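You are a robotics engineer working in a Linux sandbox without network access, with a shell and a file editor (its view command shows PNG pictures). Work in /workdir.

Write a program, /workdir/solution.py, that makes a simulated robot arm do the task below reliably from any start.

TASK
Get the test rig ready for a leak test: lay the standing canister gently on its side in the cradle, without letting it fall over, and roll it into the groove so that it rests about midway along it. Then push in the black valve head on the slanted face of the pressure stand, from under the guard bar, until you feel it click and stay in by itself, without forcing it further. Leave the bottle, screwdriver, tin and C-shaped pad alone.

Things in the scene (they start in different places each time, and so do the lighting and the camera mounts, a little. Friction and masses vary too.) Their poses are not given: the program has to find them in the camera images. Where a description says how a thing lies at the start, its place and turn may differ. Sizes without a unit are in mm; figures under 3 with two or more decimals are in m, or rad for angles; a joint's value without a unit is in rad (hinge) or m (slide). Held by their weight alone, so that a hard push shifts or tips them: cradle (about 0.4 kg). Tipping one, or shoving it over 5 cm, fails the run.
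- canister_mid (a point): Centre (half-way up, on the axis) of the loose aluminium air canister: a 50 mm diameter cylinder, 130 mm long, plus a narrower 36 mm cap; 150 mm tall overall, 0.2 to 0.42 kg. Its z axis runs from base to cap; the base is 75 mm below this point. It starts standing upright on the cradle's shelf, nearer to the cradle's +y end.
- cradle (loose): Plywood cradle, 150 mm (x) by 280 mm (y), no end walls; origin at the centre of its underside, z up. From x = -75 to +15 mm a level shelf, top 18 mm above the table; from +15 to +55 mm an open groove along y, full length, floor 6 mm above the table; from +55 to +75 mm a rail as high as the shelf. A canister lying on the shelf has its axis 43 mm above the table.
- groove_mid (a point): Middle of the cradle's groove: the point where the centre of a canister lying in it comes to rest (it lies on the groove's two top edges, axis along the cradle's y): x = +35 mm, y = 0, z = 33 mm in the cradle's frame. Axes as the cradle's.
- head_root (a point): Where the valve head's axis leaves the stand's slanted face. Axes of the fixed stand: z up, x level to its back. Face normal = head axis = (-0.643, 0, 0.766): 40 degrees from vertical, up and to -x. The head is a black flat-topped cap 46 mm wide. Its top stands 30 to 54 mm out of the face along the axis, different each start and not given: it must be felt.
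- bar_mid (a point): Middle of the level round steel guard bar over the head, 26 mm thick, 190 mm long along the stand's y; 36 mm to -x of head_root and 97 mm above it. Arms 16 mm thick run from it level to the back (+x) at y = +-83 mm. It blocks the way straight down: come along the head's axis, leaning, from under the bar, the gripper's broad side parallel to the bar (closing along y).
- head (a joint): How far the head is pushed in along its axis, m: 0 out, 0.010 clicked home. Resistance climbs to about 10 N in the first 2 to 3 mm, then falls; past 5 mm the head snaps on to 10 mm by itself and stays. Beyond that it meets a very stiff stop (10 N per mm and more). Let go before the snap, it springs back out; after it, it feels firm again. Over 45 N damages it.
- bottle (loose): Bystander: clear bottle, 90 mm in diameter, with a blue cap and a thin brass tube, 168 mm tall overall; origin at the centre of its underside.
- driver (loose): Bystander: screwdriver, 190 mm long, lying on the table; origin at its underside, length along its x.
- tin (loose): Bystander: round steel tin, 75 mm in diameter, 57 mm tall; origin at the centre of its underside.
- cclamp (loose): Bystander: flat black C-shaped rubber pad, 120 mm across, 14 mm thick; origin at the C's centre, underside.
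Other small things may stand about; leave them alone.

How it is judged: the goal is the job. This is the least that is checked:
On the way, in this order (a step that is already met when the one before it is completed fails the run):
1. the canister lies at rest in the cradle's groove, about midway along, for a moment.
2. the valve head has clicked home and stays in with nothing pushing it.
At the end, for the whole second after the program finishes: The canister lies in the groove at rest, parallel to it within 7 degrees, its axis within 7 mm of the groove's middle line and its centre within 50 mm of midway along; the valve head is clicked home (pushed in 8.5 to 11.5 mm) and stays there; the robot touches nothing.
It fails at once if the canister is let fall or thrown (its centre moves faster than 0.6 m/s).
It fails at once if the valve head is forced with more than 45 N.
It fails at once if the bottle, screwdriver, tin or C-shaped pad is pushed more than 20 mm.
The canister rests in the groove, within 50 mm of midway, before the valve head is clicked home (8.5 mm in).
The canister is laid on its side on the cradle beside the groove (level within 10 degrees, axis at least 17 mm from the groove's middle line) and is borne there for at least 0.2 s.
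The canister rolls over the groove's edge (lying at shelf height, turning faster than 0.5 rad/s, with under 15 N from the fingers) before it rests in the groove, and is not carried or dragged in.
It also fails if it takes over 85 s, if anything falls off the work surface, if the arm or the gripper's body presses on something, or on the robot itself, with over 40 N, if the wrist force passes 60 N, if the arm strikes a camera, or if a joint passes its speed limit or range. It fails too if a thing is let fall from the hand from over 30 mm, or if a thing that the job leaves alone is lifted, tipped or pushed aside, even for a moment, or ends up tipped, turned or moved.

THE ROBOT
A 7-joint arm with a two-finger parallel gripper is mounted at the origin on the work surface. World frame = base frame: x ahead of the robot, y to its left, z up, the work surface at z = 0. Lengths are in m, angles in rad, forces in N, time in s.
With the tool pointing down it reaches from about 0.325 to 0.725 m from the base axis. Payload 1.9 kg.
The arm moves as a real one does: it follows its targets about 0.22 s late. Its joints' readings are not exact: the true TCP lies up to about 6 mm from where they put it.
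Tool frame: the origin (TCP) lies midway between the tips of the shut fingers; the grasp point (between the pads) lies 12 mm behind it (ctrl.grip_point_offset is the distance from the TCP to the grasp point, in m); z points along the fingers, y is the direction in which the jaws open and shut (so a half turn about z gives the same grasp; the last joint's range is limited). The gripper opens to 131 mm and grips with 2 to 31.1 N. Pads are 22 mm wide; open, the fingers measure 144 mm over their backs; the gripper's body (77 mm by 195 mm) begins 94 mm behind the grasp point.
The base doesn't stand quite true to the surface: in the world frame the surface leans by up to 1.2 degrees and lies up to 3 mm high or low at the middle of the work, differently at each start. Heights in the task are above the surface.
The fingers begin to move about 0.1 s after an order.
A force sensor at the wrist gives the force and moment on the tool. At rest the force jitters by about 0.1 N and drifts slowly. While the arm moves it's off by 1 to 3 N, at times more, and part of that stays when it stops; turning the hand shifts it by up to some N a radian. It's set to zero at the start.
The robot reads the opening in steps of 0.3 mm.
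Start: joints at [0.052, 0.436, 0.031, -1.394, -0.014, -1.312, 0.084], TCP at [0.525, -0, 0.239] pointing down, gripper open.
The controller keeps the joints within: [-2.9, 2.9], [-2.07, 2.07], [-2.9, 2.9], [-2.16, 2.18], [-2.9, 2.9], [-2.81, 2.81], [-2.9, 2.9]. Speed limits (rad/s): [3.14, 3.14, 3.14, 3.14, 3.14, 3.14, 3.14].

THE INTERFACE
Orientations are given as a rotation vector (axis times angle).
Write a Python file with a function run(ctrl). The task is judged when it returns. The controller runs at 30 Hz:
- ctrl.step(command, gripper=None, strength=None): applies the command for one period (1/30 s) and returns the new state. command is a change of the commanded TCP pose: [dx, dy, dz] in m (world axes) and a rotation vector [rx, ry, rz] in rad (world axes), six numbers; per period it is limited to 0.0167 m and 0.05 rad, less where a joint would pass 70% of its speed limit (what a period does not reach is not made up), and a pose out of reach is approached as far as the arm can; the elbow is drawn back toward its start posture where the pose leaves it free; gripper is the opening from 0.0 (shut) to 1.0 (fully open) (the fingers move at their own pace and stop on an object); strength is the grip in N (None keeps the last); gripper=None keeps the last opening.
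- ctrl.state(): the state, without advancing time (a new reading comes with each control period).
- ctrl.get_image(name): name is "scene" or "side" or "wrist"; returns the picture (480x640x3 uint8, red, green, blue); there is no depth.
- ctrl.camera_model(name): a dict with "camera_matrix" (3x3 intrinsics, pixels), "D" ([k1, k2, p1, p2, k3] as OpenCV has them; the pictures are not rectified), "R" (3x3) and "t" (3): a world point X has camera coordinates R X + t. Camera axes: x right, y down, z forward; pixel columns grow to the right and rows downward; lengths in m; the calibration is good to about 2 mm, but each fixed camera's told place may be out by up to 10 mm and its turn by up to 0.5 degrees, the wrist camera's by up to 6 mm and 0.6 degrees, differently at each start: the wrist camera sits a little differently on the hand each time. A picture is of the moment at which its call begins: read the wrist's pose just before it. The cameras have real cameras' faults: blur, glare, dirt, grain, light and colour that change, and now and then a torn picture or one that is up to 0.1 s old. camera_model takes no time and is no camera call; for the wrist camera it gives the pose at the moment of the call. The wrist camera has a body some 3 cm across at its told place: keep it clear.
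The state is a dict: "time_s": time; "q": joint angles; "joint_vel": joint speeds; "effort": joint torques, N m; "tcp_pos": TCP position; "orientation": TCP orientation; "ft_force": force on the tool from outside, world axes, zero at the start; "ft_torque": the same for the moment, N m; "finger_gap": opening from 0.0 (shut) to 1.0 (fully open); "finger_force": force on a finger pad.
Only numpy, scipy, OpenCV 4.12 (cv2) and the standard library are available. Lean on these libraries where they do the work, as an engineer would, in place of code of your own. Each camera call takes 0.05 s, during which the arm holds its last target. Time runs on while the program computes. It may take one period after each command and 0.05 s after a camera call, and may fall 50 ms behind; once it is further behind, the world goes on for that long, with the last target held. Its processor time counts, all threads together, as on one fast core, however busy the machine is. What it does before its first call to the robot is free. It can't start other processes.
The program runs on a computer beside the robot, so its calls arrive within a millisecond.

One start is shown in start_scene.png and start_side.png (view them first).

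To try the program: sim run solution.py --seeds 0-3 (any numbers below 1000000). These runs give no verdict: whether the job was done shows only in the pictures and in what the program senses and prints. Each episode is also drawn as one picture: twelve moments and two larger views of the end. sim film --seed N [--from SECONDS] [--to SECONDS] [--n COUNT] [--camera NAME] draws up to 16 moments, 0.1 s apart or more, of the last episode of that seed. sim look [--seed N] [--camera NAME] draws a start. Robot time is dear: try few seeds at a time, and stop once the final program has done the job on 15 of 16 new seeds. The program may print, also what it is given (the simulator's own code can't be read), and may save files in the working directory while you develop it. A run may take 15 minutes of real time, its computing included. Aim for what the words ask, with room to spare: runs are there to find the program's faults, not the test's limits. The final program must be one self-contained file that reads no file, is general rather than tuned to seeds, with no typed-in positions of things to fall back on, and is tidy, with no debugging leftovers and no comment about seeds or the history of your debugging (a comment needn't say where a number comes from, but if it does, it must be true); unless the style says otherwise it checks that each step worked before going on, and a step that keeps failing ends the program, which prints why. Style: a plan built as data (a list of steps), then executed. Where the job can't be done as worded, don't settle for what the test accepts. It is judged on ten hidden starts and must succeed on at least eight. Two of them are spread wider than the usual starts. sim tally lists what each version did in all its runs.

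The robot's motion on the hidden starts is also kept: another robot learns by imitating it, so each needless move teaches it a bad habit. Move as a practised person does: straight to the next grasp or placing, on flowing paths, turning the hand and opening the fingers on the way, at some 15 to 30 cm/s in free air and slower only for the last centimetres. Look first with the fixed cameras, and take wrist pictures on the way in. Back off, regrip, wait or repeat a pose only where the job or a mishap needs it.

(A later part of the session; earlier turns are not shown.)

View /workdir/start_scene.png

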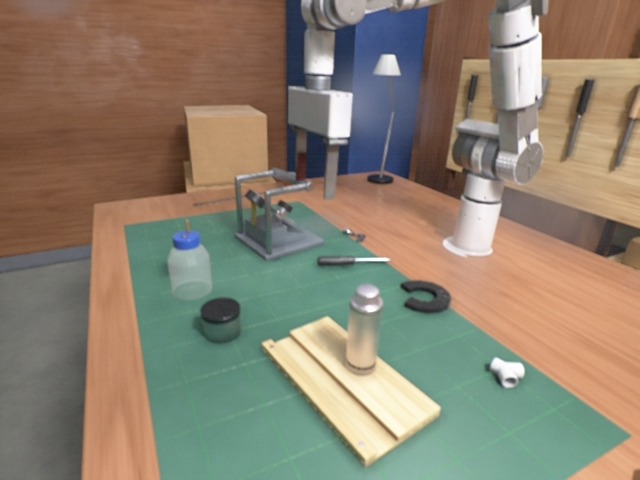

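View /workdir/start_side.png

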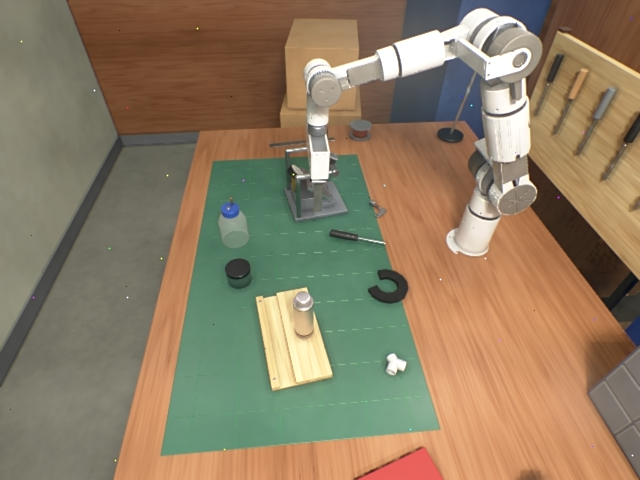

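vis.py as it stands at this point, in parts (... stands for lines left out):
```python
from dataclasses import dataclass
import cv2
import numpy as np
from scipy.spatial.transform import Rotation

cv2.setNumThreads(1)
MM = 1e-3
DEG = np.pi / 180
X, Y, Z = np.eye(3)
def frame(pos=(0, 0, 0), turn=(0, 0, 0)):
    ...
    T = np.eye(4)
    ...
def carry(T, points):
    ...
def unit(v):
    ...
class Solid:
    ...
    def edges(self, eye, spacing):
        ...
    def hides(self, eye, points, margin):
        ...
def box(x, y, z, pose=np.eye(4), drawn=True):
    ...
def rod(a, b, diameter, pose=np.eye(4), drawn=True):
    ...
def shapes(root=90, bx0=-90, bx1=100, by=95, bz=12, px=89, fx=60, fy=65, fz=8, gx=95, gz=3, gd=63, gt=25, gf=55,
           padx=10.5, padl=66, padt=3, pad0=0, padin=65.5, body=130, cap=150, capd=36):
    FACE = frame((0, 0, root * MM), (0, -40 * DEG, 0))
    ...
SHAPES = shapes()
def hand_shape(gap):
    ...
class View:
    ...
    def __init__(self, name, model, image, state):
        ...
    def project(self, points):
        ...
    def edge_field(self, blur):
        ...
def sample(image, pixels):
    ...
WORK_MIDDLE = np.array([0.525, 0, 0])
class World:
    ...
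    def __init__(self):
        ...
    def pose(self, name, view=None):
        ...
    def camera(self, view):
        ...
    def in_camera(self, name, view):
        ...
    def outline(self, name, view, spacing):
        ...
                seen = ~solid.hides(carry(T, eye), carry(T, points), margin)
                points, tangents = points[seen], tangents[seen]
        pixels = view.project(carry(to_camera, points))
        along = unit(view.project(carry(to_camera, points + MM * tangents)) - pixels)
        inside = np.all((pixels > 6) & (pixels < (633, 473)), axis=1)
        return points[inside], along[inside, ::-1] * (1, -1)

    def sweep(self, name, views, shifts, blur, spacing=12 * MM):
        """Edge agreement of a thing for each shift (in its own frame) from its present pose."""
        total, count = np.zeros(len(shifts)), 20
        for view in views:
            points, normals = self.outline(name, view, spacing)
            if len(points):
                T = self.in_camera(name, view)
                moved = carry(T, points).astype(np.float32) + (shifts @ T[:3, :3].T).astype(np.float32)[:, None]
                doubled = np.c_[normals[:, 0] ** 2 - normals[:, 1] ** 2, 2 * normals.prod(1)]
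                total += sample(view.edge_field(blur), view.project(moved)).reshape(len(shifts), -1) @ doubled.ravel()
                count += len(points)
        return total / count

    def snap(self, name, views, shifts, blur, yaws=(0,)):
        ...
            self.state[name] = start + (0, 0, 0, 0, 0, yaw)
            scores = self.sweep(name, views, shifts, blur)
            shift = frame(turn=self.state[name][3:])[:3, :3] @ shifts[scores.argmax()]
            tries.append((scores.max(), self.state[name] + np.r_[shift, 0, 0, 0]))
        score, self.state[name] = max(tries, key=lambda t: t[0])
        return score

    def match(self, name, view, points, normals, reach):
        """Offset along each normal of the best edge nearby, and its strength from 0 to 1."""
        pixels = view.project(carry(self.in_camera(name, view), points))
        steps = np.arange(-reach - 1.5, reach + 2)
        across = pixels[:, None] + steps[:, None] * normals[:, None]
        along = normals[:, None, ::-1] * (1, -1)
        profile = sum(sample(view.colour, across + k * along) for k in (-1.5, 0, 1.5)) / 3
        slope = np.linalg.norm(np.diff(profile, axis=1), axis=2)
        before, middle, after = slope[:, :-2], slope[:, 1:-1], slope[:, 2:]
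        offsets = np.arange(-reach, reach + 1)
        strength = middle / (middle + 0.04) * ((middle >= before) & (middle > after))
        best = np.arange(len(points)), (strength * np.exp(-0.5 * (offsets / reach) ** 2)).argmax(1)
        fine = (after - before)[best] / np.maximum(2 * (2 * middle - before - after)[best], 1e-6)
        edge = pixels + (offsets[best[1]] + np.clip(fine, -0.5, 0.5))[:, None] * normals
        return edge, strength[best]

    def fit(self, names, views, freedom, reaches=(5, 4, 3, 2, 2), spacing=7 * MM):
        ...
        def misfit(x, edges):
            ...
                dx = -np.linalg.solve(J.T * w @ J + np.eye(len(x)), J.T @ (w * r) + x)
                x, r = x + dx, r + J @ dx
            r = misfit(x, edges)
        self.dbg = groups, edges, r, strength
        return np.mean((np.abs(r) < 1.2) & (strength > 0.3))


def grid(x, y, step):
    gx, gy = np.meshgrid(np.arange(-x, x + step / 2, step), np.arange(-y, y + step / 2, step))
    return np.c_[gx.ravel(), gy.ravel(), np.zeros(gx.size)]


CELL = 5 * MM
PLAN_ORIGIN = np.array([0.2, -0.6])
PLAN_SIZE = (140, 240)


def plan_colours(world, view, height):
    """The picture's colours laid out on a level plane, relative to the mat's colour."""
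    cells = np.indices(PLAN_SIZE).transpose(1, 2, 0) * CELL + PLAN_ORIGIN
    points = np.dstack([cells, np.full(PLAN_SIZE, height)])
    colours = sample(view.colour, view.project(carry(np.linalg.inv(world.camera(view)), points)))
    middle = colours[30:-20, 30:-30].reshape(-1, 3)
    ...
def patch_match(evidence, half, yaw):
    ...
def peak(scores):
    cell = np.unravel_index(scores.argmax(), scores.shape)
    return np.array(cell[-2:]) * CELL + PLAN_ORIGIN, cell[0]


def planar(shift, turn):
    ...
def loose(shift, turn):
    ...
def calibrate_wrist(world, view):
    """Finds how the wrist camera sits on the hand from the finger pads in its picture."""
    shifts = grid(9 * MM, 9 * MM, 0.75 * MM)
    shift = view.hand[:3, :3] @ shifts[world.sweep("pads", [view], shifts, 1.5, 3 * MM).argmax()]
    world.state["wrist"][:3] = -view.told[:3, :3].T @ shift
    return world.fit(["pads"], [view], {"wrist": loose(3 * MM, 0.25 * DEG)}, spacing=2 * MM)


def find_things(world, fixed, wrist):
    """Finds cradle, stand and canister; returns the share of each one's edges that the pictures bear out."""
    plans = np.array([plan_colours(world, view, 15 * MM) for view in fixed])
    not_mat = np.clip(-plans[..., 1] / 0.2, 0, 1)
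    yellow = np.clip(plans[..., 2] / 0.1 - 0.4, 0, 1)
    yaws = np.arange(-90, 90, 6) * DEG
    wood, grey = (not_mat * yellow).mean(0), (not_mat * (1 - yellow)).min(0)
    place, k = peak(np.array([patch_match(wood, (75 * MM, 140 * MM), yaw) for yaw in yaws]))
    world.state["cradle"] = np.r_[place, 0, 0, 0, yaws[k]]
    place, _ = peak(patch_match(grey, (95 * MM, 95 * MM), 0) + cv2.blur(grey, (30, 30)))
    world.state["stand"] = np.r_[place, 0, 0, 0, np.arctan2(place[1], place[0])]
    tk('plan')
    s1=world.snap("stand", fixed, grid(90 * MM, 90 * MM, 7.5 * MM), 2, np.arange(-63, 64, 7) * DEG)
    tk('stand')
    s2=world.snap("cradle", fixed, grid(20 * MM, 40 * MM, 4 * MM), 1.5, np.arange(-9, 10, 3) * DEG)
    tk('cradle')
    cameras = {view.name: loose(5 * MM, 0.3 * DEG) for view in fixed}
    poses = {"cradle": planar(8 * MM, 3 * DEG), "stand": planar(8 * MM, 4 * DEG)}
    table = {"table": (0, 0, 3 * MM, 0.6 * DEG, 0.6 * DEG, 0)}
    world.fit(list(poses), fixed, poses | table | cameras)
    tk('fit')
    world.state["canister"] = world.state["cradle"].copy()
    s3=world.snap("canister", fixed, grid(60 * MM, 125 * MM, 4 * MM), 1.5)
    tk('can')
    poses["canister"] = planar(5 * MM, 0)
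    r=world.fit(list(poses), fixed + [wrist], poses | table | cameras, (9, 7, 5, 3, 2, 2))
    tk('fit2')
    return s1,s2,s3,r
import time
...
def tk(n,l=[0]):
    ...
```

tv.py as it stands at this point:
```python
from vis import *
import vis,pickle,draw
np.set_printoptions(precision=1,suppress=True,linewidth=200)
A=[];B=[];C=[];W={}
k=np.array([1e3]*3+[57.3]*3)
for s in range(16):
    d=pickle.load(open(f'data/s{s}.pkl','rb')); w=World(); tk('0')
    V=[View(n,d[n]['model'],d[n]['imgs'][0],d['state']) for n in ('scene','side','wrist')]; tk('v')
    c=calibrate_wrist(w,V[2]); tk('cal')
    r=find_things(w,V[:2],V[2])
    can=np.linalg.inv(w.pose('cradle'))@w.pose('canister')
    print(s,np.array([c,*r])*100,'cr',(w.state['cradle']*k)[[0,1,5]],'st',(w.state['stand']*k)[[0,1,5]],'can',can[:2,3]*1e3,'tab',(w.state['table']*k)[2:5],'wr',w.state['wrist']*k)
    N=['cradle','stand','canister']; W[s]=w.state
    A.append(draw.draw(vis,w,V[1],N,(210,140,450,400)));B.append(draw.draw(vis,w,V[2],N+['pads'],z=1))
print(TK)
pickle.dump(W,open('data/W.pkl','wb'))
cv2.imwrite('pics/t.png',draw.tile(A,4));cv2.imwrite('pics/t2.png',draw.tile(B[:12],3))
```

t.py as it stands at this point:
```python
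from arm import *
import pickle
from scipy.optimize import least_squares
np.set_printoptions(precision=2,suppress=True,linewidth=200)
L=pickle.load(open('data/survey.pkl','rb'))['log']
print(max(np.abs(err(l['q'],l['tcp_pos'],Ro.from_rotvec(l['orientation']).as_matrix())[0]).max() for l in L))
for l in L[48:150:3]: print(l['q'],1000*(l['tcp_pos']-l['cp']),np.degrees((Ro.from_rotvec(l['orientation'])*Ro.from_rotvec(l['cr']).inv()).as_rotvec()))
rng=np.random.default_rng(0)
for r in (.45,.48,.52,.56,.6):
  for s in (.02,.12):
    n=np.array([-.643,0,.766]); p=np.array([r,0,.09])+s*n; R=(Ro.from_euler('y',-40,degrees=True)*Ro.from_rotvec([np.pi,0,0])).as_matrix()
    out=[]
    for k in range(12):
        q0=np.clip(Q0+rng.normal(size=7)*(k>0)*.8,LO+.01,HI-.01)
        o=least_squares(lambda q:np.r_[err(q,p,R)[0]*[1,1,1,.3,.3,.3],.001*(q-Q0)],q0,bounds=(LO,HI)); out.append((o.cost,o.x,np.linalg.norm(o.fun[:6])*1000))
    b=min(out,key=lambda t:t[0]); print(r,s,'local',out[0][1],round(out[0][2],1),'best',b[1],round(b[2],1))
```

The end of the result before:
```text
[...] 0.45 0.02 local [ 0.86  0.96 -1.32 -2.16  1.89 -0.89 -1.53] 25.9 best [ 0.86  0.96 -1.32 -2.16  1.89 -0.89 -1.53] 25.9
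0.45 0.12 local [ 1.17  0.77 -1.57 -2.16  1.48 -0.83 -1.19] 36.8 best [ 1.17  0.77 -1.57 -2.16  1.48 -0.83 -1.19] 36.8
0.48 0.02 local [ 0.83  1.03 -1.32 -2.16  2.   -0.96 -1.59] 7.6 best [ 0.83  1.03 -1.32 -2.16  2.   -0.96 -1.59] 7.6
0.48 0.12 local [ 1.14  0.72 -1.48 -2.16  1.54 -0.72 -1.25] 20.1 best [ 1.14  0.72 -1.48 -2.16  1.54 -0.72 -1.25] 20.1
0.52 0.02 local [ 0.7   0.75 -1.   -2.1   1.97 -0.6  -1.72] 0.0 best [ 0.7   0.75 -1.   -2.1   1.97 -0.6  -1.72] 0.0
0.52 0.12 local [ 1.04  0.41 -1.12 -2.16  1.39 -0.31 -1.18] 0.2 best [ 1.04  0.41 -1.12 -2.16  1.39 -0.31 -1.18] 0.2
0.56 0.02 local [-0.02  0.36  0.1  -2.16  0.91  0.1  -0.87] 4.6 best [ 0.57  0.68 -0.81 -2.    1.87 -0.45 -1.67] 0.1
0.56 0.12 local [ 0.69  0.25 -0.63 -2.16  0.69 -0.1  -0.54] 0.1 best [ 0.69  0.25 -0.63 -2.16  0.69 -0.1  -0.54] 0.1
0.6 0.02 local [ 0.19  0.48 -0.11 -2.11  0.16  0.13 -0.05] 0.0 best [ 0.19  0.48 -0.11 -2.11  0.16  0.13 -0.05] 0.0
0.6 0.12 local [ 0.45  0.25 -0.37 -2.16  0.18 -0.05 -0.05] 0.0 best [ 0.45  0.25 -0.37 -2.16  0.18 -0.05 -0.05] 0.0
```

```bash
cd /workdir; python3 - <<'E'
s=open('vis.py').read()
s=s.replace("""    cell = np.unravel_index(scores.argmax(), scores.shape)
""","""    radius = np.linalg.norm(PLAN_CELLS, axis=2)
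    cell = np.unravel_index((scores * ((radius > 0.35) & (radius < 0.8) & (abs(PLAN_CELLS[...,1])<.48))).argmax(), scores.shape)
""").replace("""PLAN_SIZE = (140, 240)
""","""PLAN_SIZE = (140, 240)
PLAN_CELLS = np.indices(PLAN_SIZE).transpose(1, 2, 0) * CELL + PLAN_ORIGIN
""").replace("plans[..., 2] / 0.1 - 0.4","plans[..., 2] / 0.06 - 0.3")
open('vis.py','w').write(s)
E
OMP_NUM_THREADS=1 python3 tv.py | cut -c1-130
cat > ts.py <<'E'
from vis import *
import vis,pickle,draw
np.set_printoptions(precision=1,suppress=True,linewidth=200)
k=np.array([1e3]*3+[57.3]*3)
W=pickle.load(open('data/W.pkl','rb'));A=[]
for sh in pickle.load(open('data/survey.pkl','rb'))['shots'][:5]:
    w=World(); w.state={a:b.copy() for a,b in W[2].items()}
    v=View('wrist',sh['model'],sh['img'],sh['state'])
    r=w.fit(['stand'],[v],{'table':loose(4*MM,.5*DEG),'stand':planar(3*MM,1*DEG)},(10,8,6,4,3,2,2),4*MM)
    print(r,carry(w.pose('stand'),np.array([0,0,.09]))*1e3,w.state['table']*k)
    A.append(draw.draw(vis,w,v,['stand','pads','cradle'],(100,0,500,340),z=2))
cv2.imwrite('pics/t.png',draw.tile([A[i] for i in (0,1,3,4)],2))
E
python3 ts.py
```

View /workdir/pics/t.png

View /workdir/pics/t2.png

```text
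0 [46.6 30.2 42.6 27.8 63. ] cr [548.5 286.8 -11. ] st [ 526.6 -165.8    1.2] can [-33.9  14. ] tab [0.1 0.8 1. ] wr [-1.6 -2.2 -1
1 [51.9 29.2 27.3 15.6 61.3] cr [ 555.2 -115.2   11.1] st [560.4 220.3 -23.7] can [-42.8  87.5] tab [-1.1 -0.4  0.6] wr [ 4.2 -2.8
2 [42.8 30.6 38.3 33.3 54.5] cr [576.4 185.2  -9.9] st [578.  -85.9  -9.4] can [-34.4  92.1] tab [-0.3  1.4 -0.1] wr [ 0.2 -3.5 -1
3 [44.7 34.9 38.2 18.4 65.5] cr [ 543.9 -262.6    2.6] st [582.9 122.2  -4.3] can [-27.8  38.2] tab [-0.2 -0.4 -0.7] wr [ 0.3  1.3
4 [59.8 28.1 42.3 32.5 75.6] cr [563.4 136.2  -8.8] st [ 615.  -291.5  -16. ] can [-26.   58.9] tab [-0.1  0.   0.5] wr [-0.1  2.3
5 [48.9 32.1 38.1 23.1 64. ] cr [ 468.6 -145.3   -4.5] st [484.4 266.7 -10.3] can [-21.8  81.6] tab [-1.6  0.5  0. ] wr [-1.5  4. 
6 [37.5 34.8 47.3 25.3 57.3] cr [676.  142.6  -2.7] st [ 556.6 -241.8    6.4] can [-22.7 -56. ] tab [3.6 0.3 0. ] wr [-1.2  0.7 -0
7 [41.3 30.3 33.  26.6 63.4] cr [ 574.  -254.4   -5.5] st [437.4 303.4   8.1] can [-26.9  90.8] tab [ 0.4  0.3 -0.9] wr [ 1.7  0.3
8 [55.3 32.1 36.1 33.9 64. ] cr [531.4 275.9   6.1] st [ 461.2 -113.6   13.9] can [-25.  101.7] tab [-0.1 -0.5  0.4] wr [ 3.  -1.2
9 [40.5 31.  39.7 28.  70.4] cr [ 526.8 -145.9    7. ] st [466.1 294.7  40.1] can [-20.9  82. ] tab [-2.  -1.3  0.8] wr [-2.   0.1
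10 [55.3 31.2 42.2 26.6 59.6] cr [489.1 112.2  -7.6] st [ 610.6 -252.5   -4.6] can [-26.1   0.1] tab [0.7 0.7 0.5] wr [ 3.9 -2.6 -
11 [51.5 29.7 40.5 30.3 63. ] cr [513.5 116.8 -10.2] st [ 409.5 -253.1  -31.3] can [-26.9  78.4] tab [-2.  -0.5 -0.5] wr [-1.3 -4.
12 [48.1 30.3 36.4 13.3 59.8] cr [ 442.8 -204.8   -6.9] st [498.9 145.1  -6.4] can [-23.7  37.3] tab [-1.2 -0.7 -0.2] wr [ 1.5  1.
13 [43.2 37.9 42.  24.2 67.7] cr [ 502.5 -131.2   -5. ] st [476.6 241.4   0.1] can [-40.5  -4.4] tab [ 1.4 -0.4  0.5] wr [-2.5 -0.
14 [41.3 31.1 33.9 16.3 56.3] cr [ 524.1 -145.3    8.9] st [652.1 259.5  -4.2] can [-28.9  51. ] tab [-0.6 -0.7 -0.9] wr [-1.2 -2.
15 [40.2 23.8 40.  27.8 58.6] cr [480.6 170.4 -10.4] st [ 441.3 -249.4  -16.6] can [-19.1  23.1] tab [ 0.7  0.9 -0.1] wr [ 5.6  0.
{'0': 0.04, 'v': 0.02, 'cal': 0.02, 'plan': 0.07, 'stand': 0.33, 'cradle': 0.05, 'fit': 0.04, 'can': 0.01, 'fit2': 0.08}
0.2162534435261708 [576.6 -84.2  90.1] [-0.7  2.2  1.7  1.2 -0.2  0. ]
0.12550066755674233 [574.1 -80.9  89.9] [-2.2  4.8  2.2  1.5 -0.1 -0.1]
0.2143845089903181 [571.4 -91.4  87.1] [-4.1 -2.  -0.7  1.4 -0.  -0.1]
0.22165605095541402 [574.4 -93.9  86.2] [-2.2 -3.1 -0.7  2.   0.  -0.2]
0.357981220657277 [573.5 -87.8  88.1] [-2.4  0.4  0.1  1.6 -0.4 -0.1]
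```

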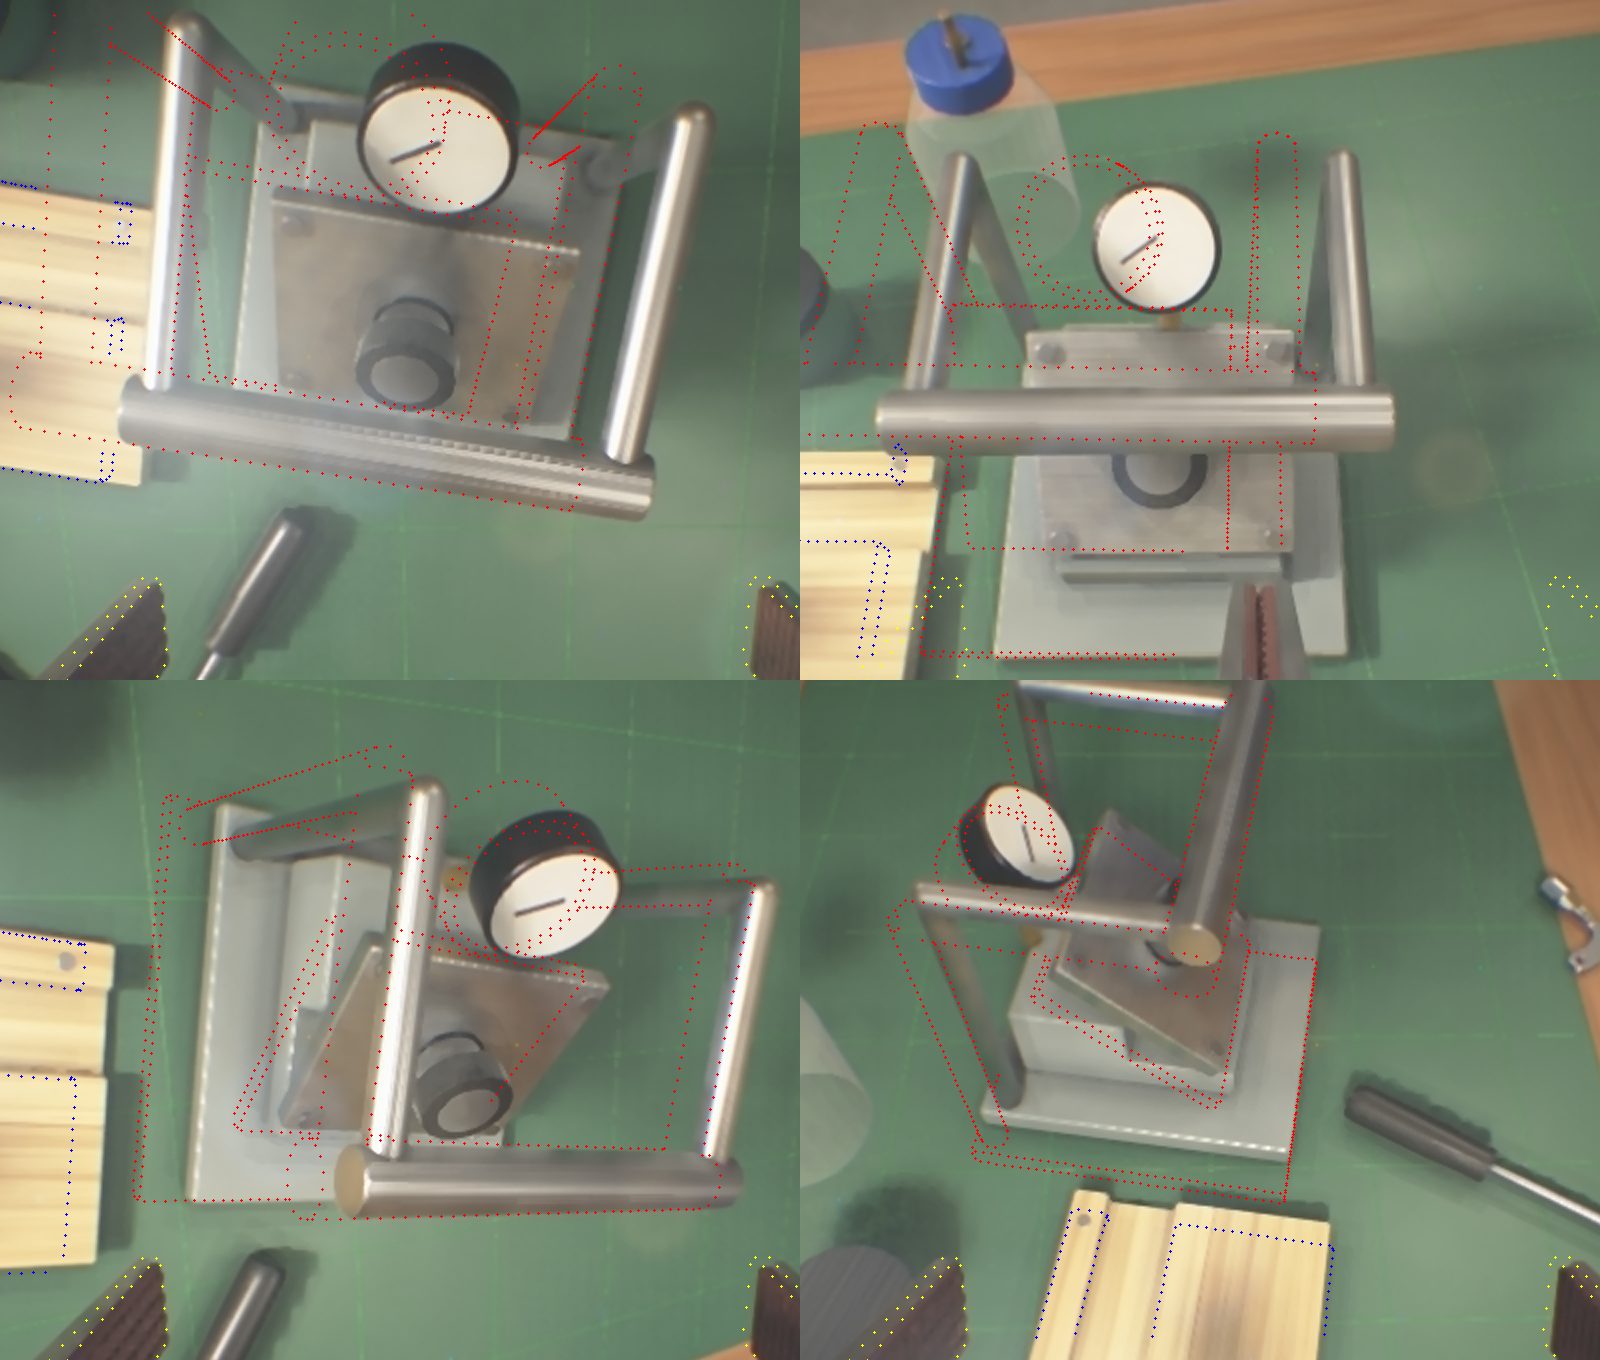

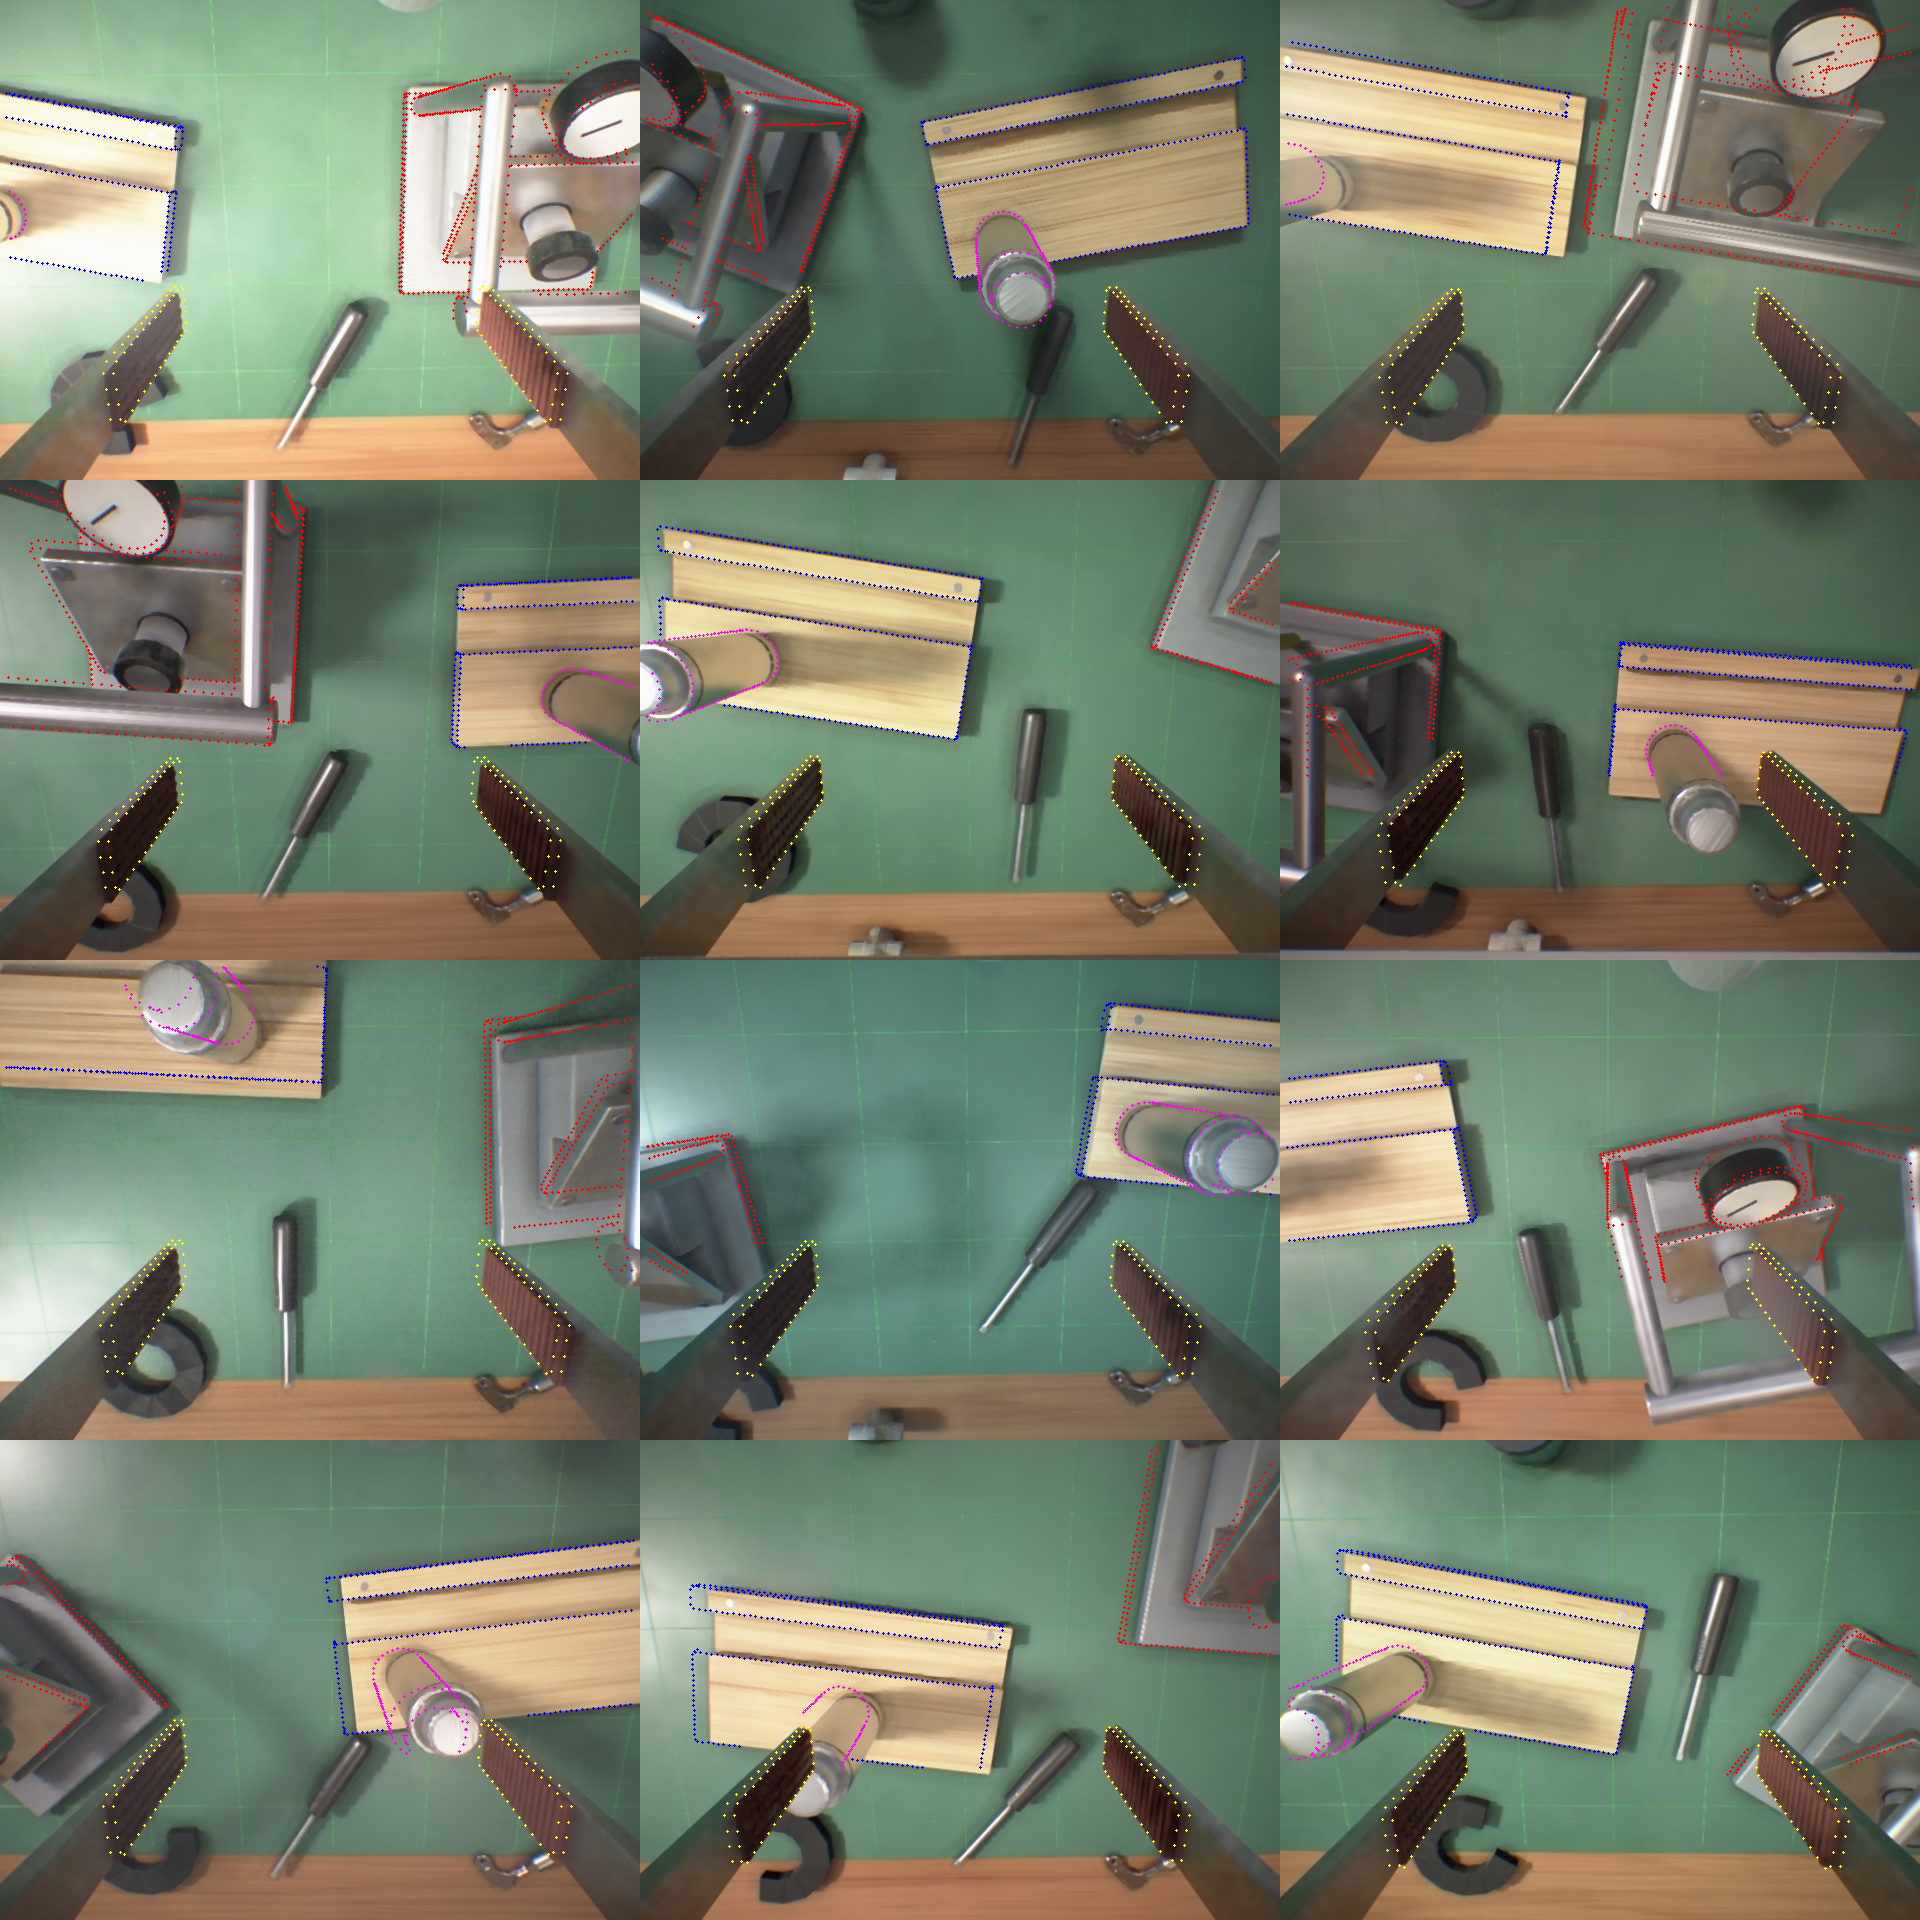

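```bash
cd /workdir; python3 - <<'E'
s=open('vis.py').read()
a=s.index("    def sweep(");b=s.index("    def match(")
s=s[:a]+'''    def sweep(self, names, views, shifts, blur, spacing=12 * MM):
        """How well the things' edges agree with the pictures for each shift from their present poses."""
        total, count = np.zeros(len(shifts)), 20
        for name, view in product(names, views):
            points, normals = self.outline(name, view, spacing)
            if len(points):
                moves = (shifts @ self.camera(view)[:3, :3]).astype(np.float32)
                moved = carry(self.in_camera(name, view), points).astype(np.float32) + moves[:, None]
                doubled = np.c_[normals[:, 0] ** 2 - normals[:, 1] ** 2, 2 * normals.prod(1)]
                total += sample(view.edge_field(blur), view.project(moved)).reshape(len(shifts), -1) @ doubled.ravel()
                count += len(points)
        return total / count

    def snap(self, name, views, shifts, blur, yaws=(0,)):
        """Moves a thing to the best of the given shifts and turns; returns the agreement there."""
        start, tries = self.state[name], []
        for yaw in yaws:
            self.state[name] = start + (0, 0, 0, 0, 0, yaw)
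            scores = self.sweep([name], views, shifts, blur)
            tries.append((scores.max(), self.state[name] + np.r_[shifts[scores.argmax()], 0, 0, 0]))
        score, self.state[name] = max(tries, key=lambda t: t[0])
        return score

    def align(self, names, view, shifts):
        """Shifts the table with all on it to where a wrist picture shows the things; returns the shift."""
        shift = shifts[self.sweep(names, [view], shifts, 2.5).argmax()]
        self.state["table"][:3] += shift
        return shift

'''+s[b:]
s=s.replace("import cv2\n","from itertools import product\nimport cv2\n")
s=s.replace('''def grid(x, y, step):
    gx, gy = np.meshgrid(np.arange(-x, x + step / 2, step), np.arange(-y, y + step / 2, step))
    return np.c_[gx.ravel(), gy.ravel(), np.zeros(gx.size)]''','''def grid(step, x, y, z=0):
    """Shifts on a grid, from its step and half sizes in mm."""
    axes = (step * np.arange(-(half // step), half // step + 1) for half in (x, y, z))
    return np.array(np.meshgrid(*axes)).reshape(3, -1).T * MM''')
s=s.replace('''grid(9 * MM, 9 * MM, 0.75 * MM)
    shift = view.hand[:3, :3] @ shifts[world.sweep("pads",''','''grid(0.75, 9, 9)
    shift = shifts[world.sweep(["pads"],''')
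s=s.replace("grid(90 * MM, 90 * MM, 7.5 * MM)","grid(7.5,90,90)").replace("grid(20 * MM, 40 * MM, 4 * MM)","grid(4,24,40)")
a=s.index('    world.state["canister"] = world');b=s.index("    tk('fit2')")
s=s[:a]+'''    shift = world.align(list(poses), wrist, grid(3, 24, 33, 9))
    TK['sh']=shift*1e3
    for view in fixed:
        view.told = frame(shift) @ view.told
    table = {"table": loose(4 * MM, 0.6 * DEG)}
    world.fit(list(poses), fixed + [wrist], poses | table | cameras, (7, 5, 3, 2))
    tk('al')
    world.state["canister"] = world.state["cradle"].copy()
    shifts = grid(4, 60, 125) @ world.pose("cradle")[:3, :3].T
    s3=world.snap("canister", fixed, shifts, 1.5)
    s3=world.snap("canister", fixed+[wrist], grid(2,10,16), 1.5)
    tk('can')
    poses["canister"] = planar(5 * MM, 0)
    r=world.fit(list(poses), fixed + [wrist], poses | table | cameras, (4, 3, 2, 2))
'''+s[b:]
open('vis.py','w').write(s)
s=open('tv.py').read()
s=s.replace("'wr',w.state['wrist']*k","'sh',TK['sh']")
open('tv.py','w').write(s)
s=open('ts.py').read()
s=s.replace("    r=w.fit","    print(w.align(['stand'],v,grid(2,12,12,12))*1e3)\n    r=w.fit")
open('ts.py','w').write(s)
E
export OMP_NUM_THREADS=1; python3 tv.py; python3 ts.py
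```

View /workdir/pics/t.png

```text
0 [47.  30.2 42.6 28.5 62.2] cr [552.9 294.8 -11. ] st [ 529.2 -158.4    0.5] can [-33.4   8.5] tab [-1.4  1.4  1.2] sh [-3. -9.  0.]
1 [51.5 28.7 28.  26.3 61.6] cr [ 564.  -109.2   11. ] st [567.3 221.1 -23.6] can [-43.9  86.4] tab [-1.3 -0.6  0.3] sh [-9. -6.  0.]
2 [43.2 30.9 38.4 30.8 67.2] cr [583.5 184.4  -9.4] st [582.7 -87.   -9.2] can [-34.9  94.2] tab [-9.8  1.3  0.2] sh [-15. -27.  -9.]
3 [44.7 35.1 38.4 23.4 66.9] cr [ 550.4 -259.6    2.4] st [585.4 123.4  -3.9] can [-30.   33.7] tab [-10.2  -0.1  -0.7] sh [-6.  0. -3.]
4 [59.8 28.7 42.4 36.2 75.3] cr [569.2 139.3  -9. ] st [ 620.4 -290.1  -16. ] can [-26.6  59.9] tab [-3.3  0.2  0.7] sh [-6. -3. -3.]
5 [40.5 32.1 38.  26.5 65.4] cr [ 476.5 -143.2   -4.5] st [488.5 263.8 -10.5] can [-25.3  79.5] tab [-6.8 -0.1  0.2] sh [-9. -3. -9.]
6 [35.6 35.2 47.5 26.5 64.7] cr [673.8 149.4  -2.4] st [ 554.8 -241.6    7.4] can [-22.3 -60.2] tab [12.2  0.7  0. ] sh [-12.  -6.   9.]
7 [40.5 30.2 33.  31.6 65.8] cr [ 576.4 -250.4   -5.6] st [437.2 303.1   8. ] can [-26.6  94.8] tab [-1.3  0.1 -1. ] sh [-3. -9.  0.]
8 [56.1 32.2 36.1 35.6 64.7] cr [537.4 279.2   6.4] st [ 465.5 -108.6   12.9] can [-24.4 102.6] tab [-3.3  0.   0.1] sh [-6. -3. -3.]
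9 [40.2 29.3 40.  28.6 74.6] cr [ 534.6 -139.6    7. ] st [475.  304.2  40.3] can [-22.   82.2] tab [ 0.9 -0.9  0.7] sh [ -6. -18.   6.]
10 [56.1 31.3 42.5 28.3 65.8] cr [493.3 115.9  -7.5] st [ 615.2 -249.1   -4.4] can [-28.1  -2.1] tab [-2.4  0.7  0.7] sh [ -6. -15.   3.]
11 [52.7 29.5 40.4 31.8 68.8] cr [523.7 121.5 -10.3] st [ 418.2 -250.1  -31.1] can [-29.8  75.6] tab [-8.  -0.4 -0.2] sh [-12.  -6.  -6.]
12 [48.9 30.4 36.7 20.5 63.9] cr [ 450.3 -200.3   -6.9] st [501.6 151.5  -6.5] can [-26.7  39.1] tab [-6.7 -0.8 -0.1] sh [-9. -6. -6.]
13 [42.4 37.9 41.8 24.9 67.7] cr [ 499.3 -125.6   -5. ] st [477.7 242.6   0.4] can [-39.4  -6.1] tab [ 1.7 -0.5 -0.1] sh [ 3. -6.  0.]
14 [41.3 31.1 34.  21.  65.7] cr [ 525.7 -137.8    8.8] st [653.3 260.8  -4.1] can [-28.5  47.8] tab [ 0.3 -1.  -0.7] sh [-12.  -9.   0.]
15 [39.8 24.1 40.3 27.  68.1] cr [482.9 173.2 -10.3] st [ 437.6 -254.3  -15.5] can [-22.6  17.1] tab [2.8 1.1 0. ] sh [ -3. -12.   9.]
{'0': 0.03, 'v': 0.01, 'cal': 0.01, 'plan': 0.06, 'stand': 0.31, 'cradle': 0.06, 'fit': 0.04, 'sh': array([ -3., -12.,   9.]), 'al': 0.09, 'can': 0.02, 'fit2': 0.07}
[ 0.  2. -2.]
0.546526867627785 [ 567.1 -113.2   75.4] [-15.6 -24.5 -12.7   1.2   0.1   0. ]
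[0. 4. 0.]
0.6270949720670391 [ 569.3 -111.8   75.6] [-14.1 -23.2 -13.1   0.9  -0.    0.1]
[ 0.  8. -4.]
0.644361833952912 [ 567.5 -108.2   74.4] [-15.5 -19.1 -13.3   1.3   0.3   0. ]
[ 0. -2.  2.]
0.6544303797468355 [ 568.4 -118.6   80. ] [-14.8 -29.8  -8.6   0.8   0.3   0. ]
[ 2. -2.  2.]
0.6604938271604939 [ 569.  -119.4   79.5] [-13.6 -29.7  -8.3   1.3   0.1  -0. ]
```

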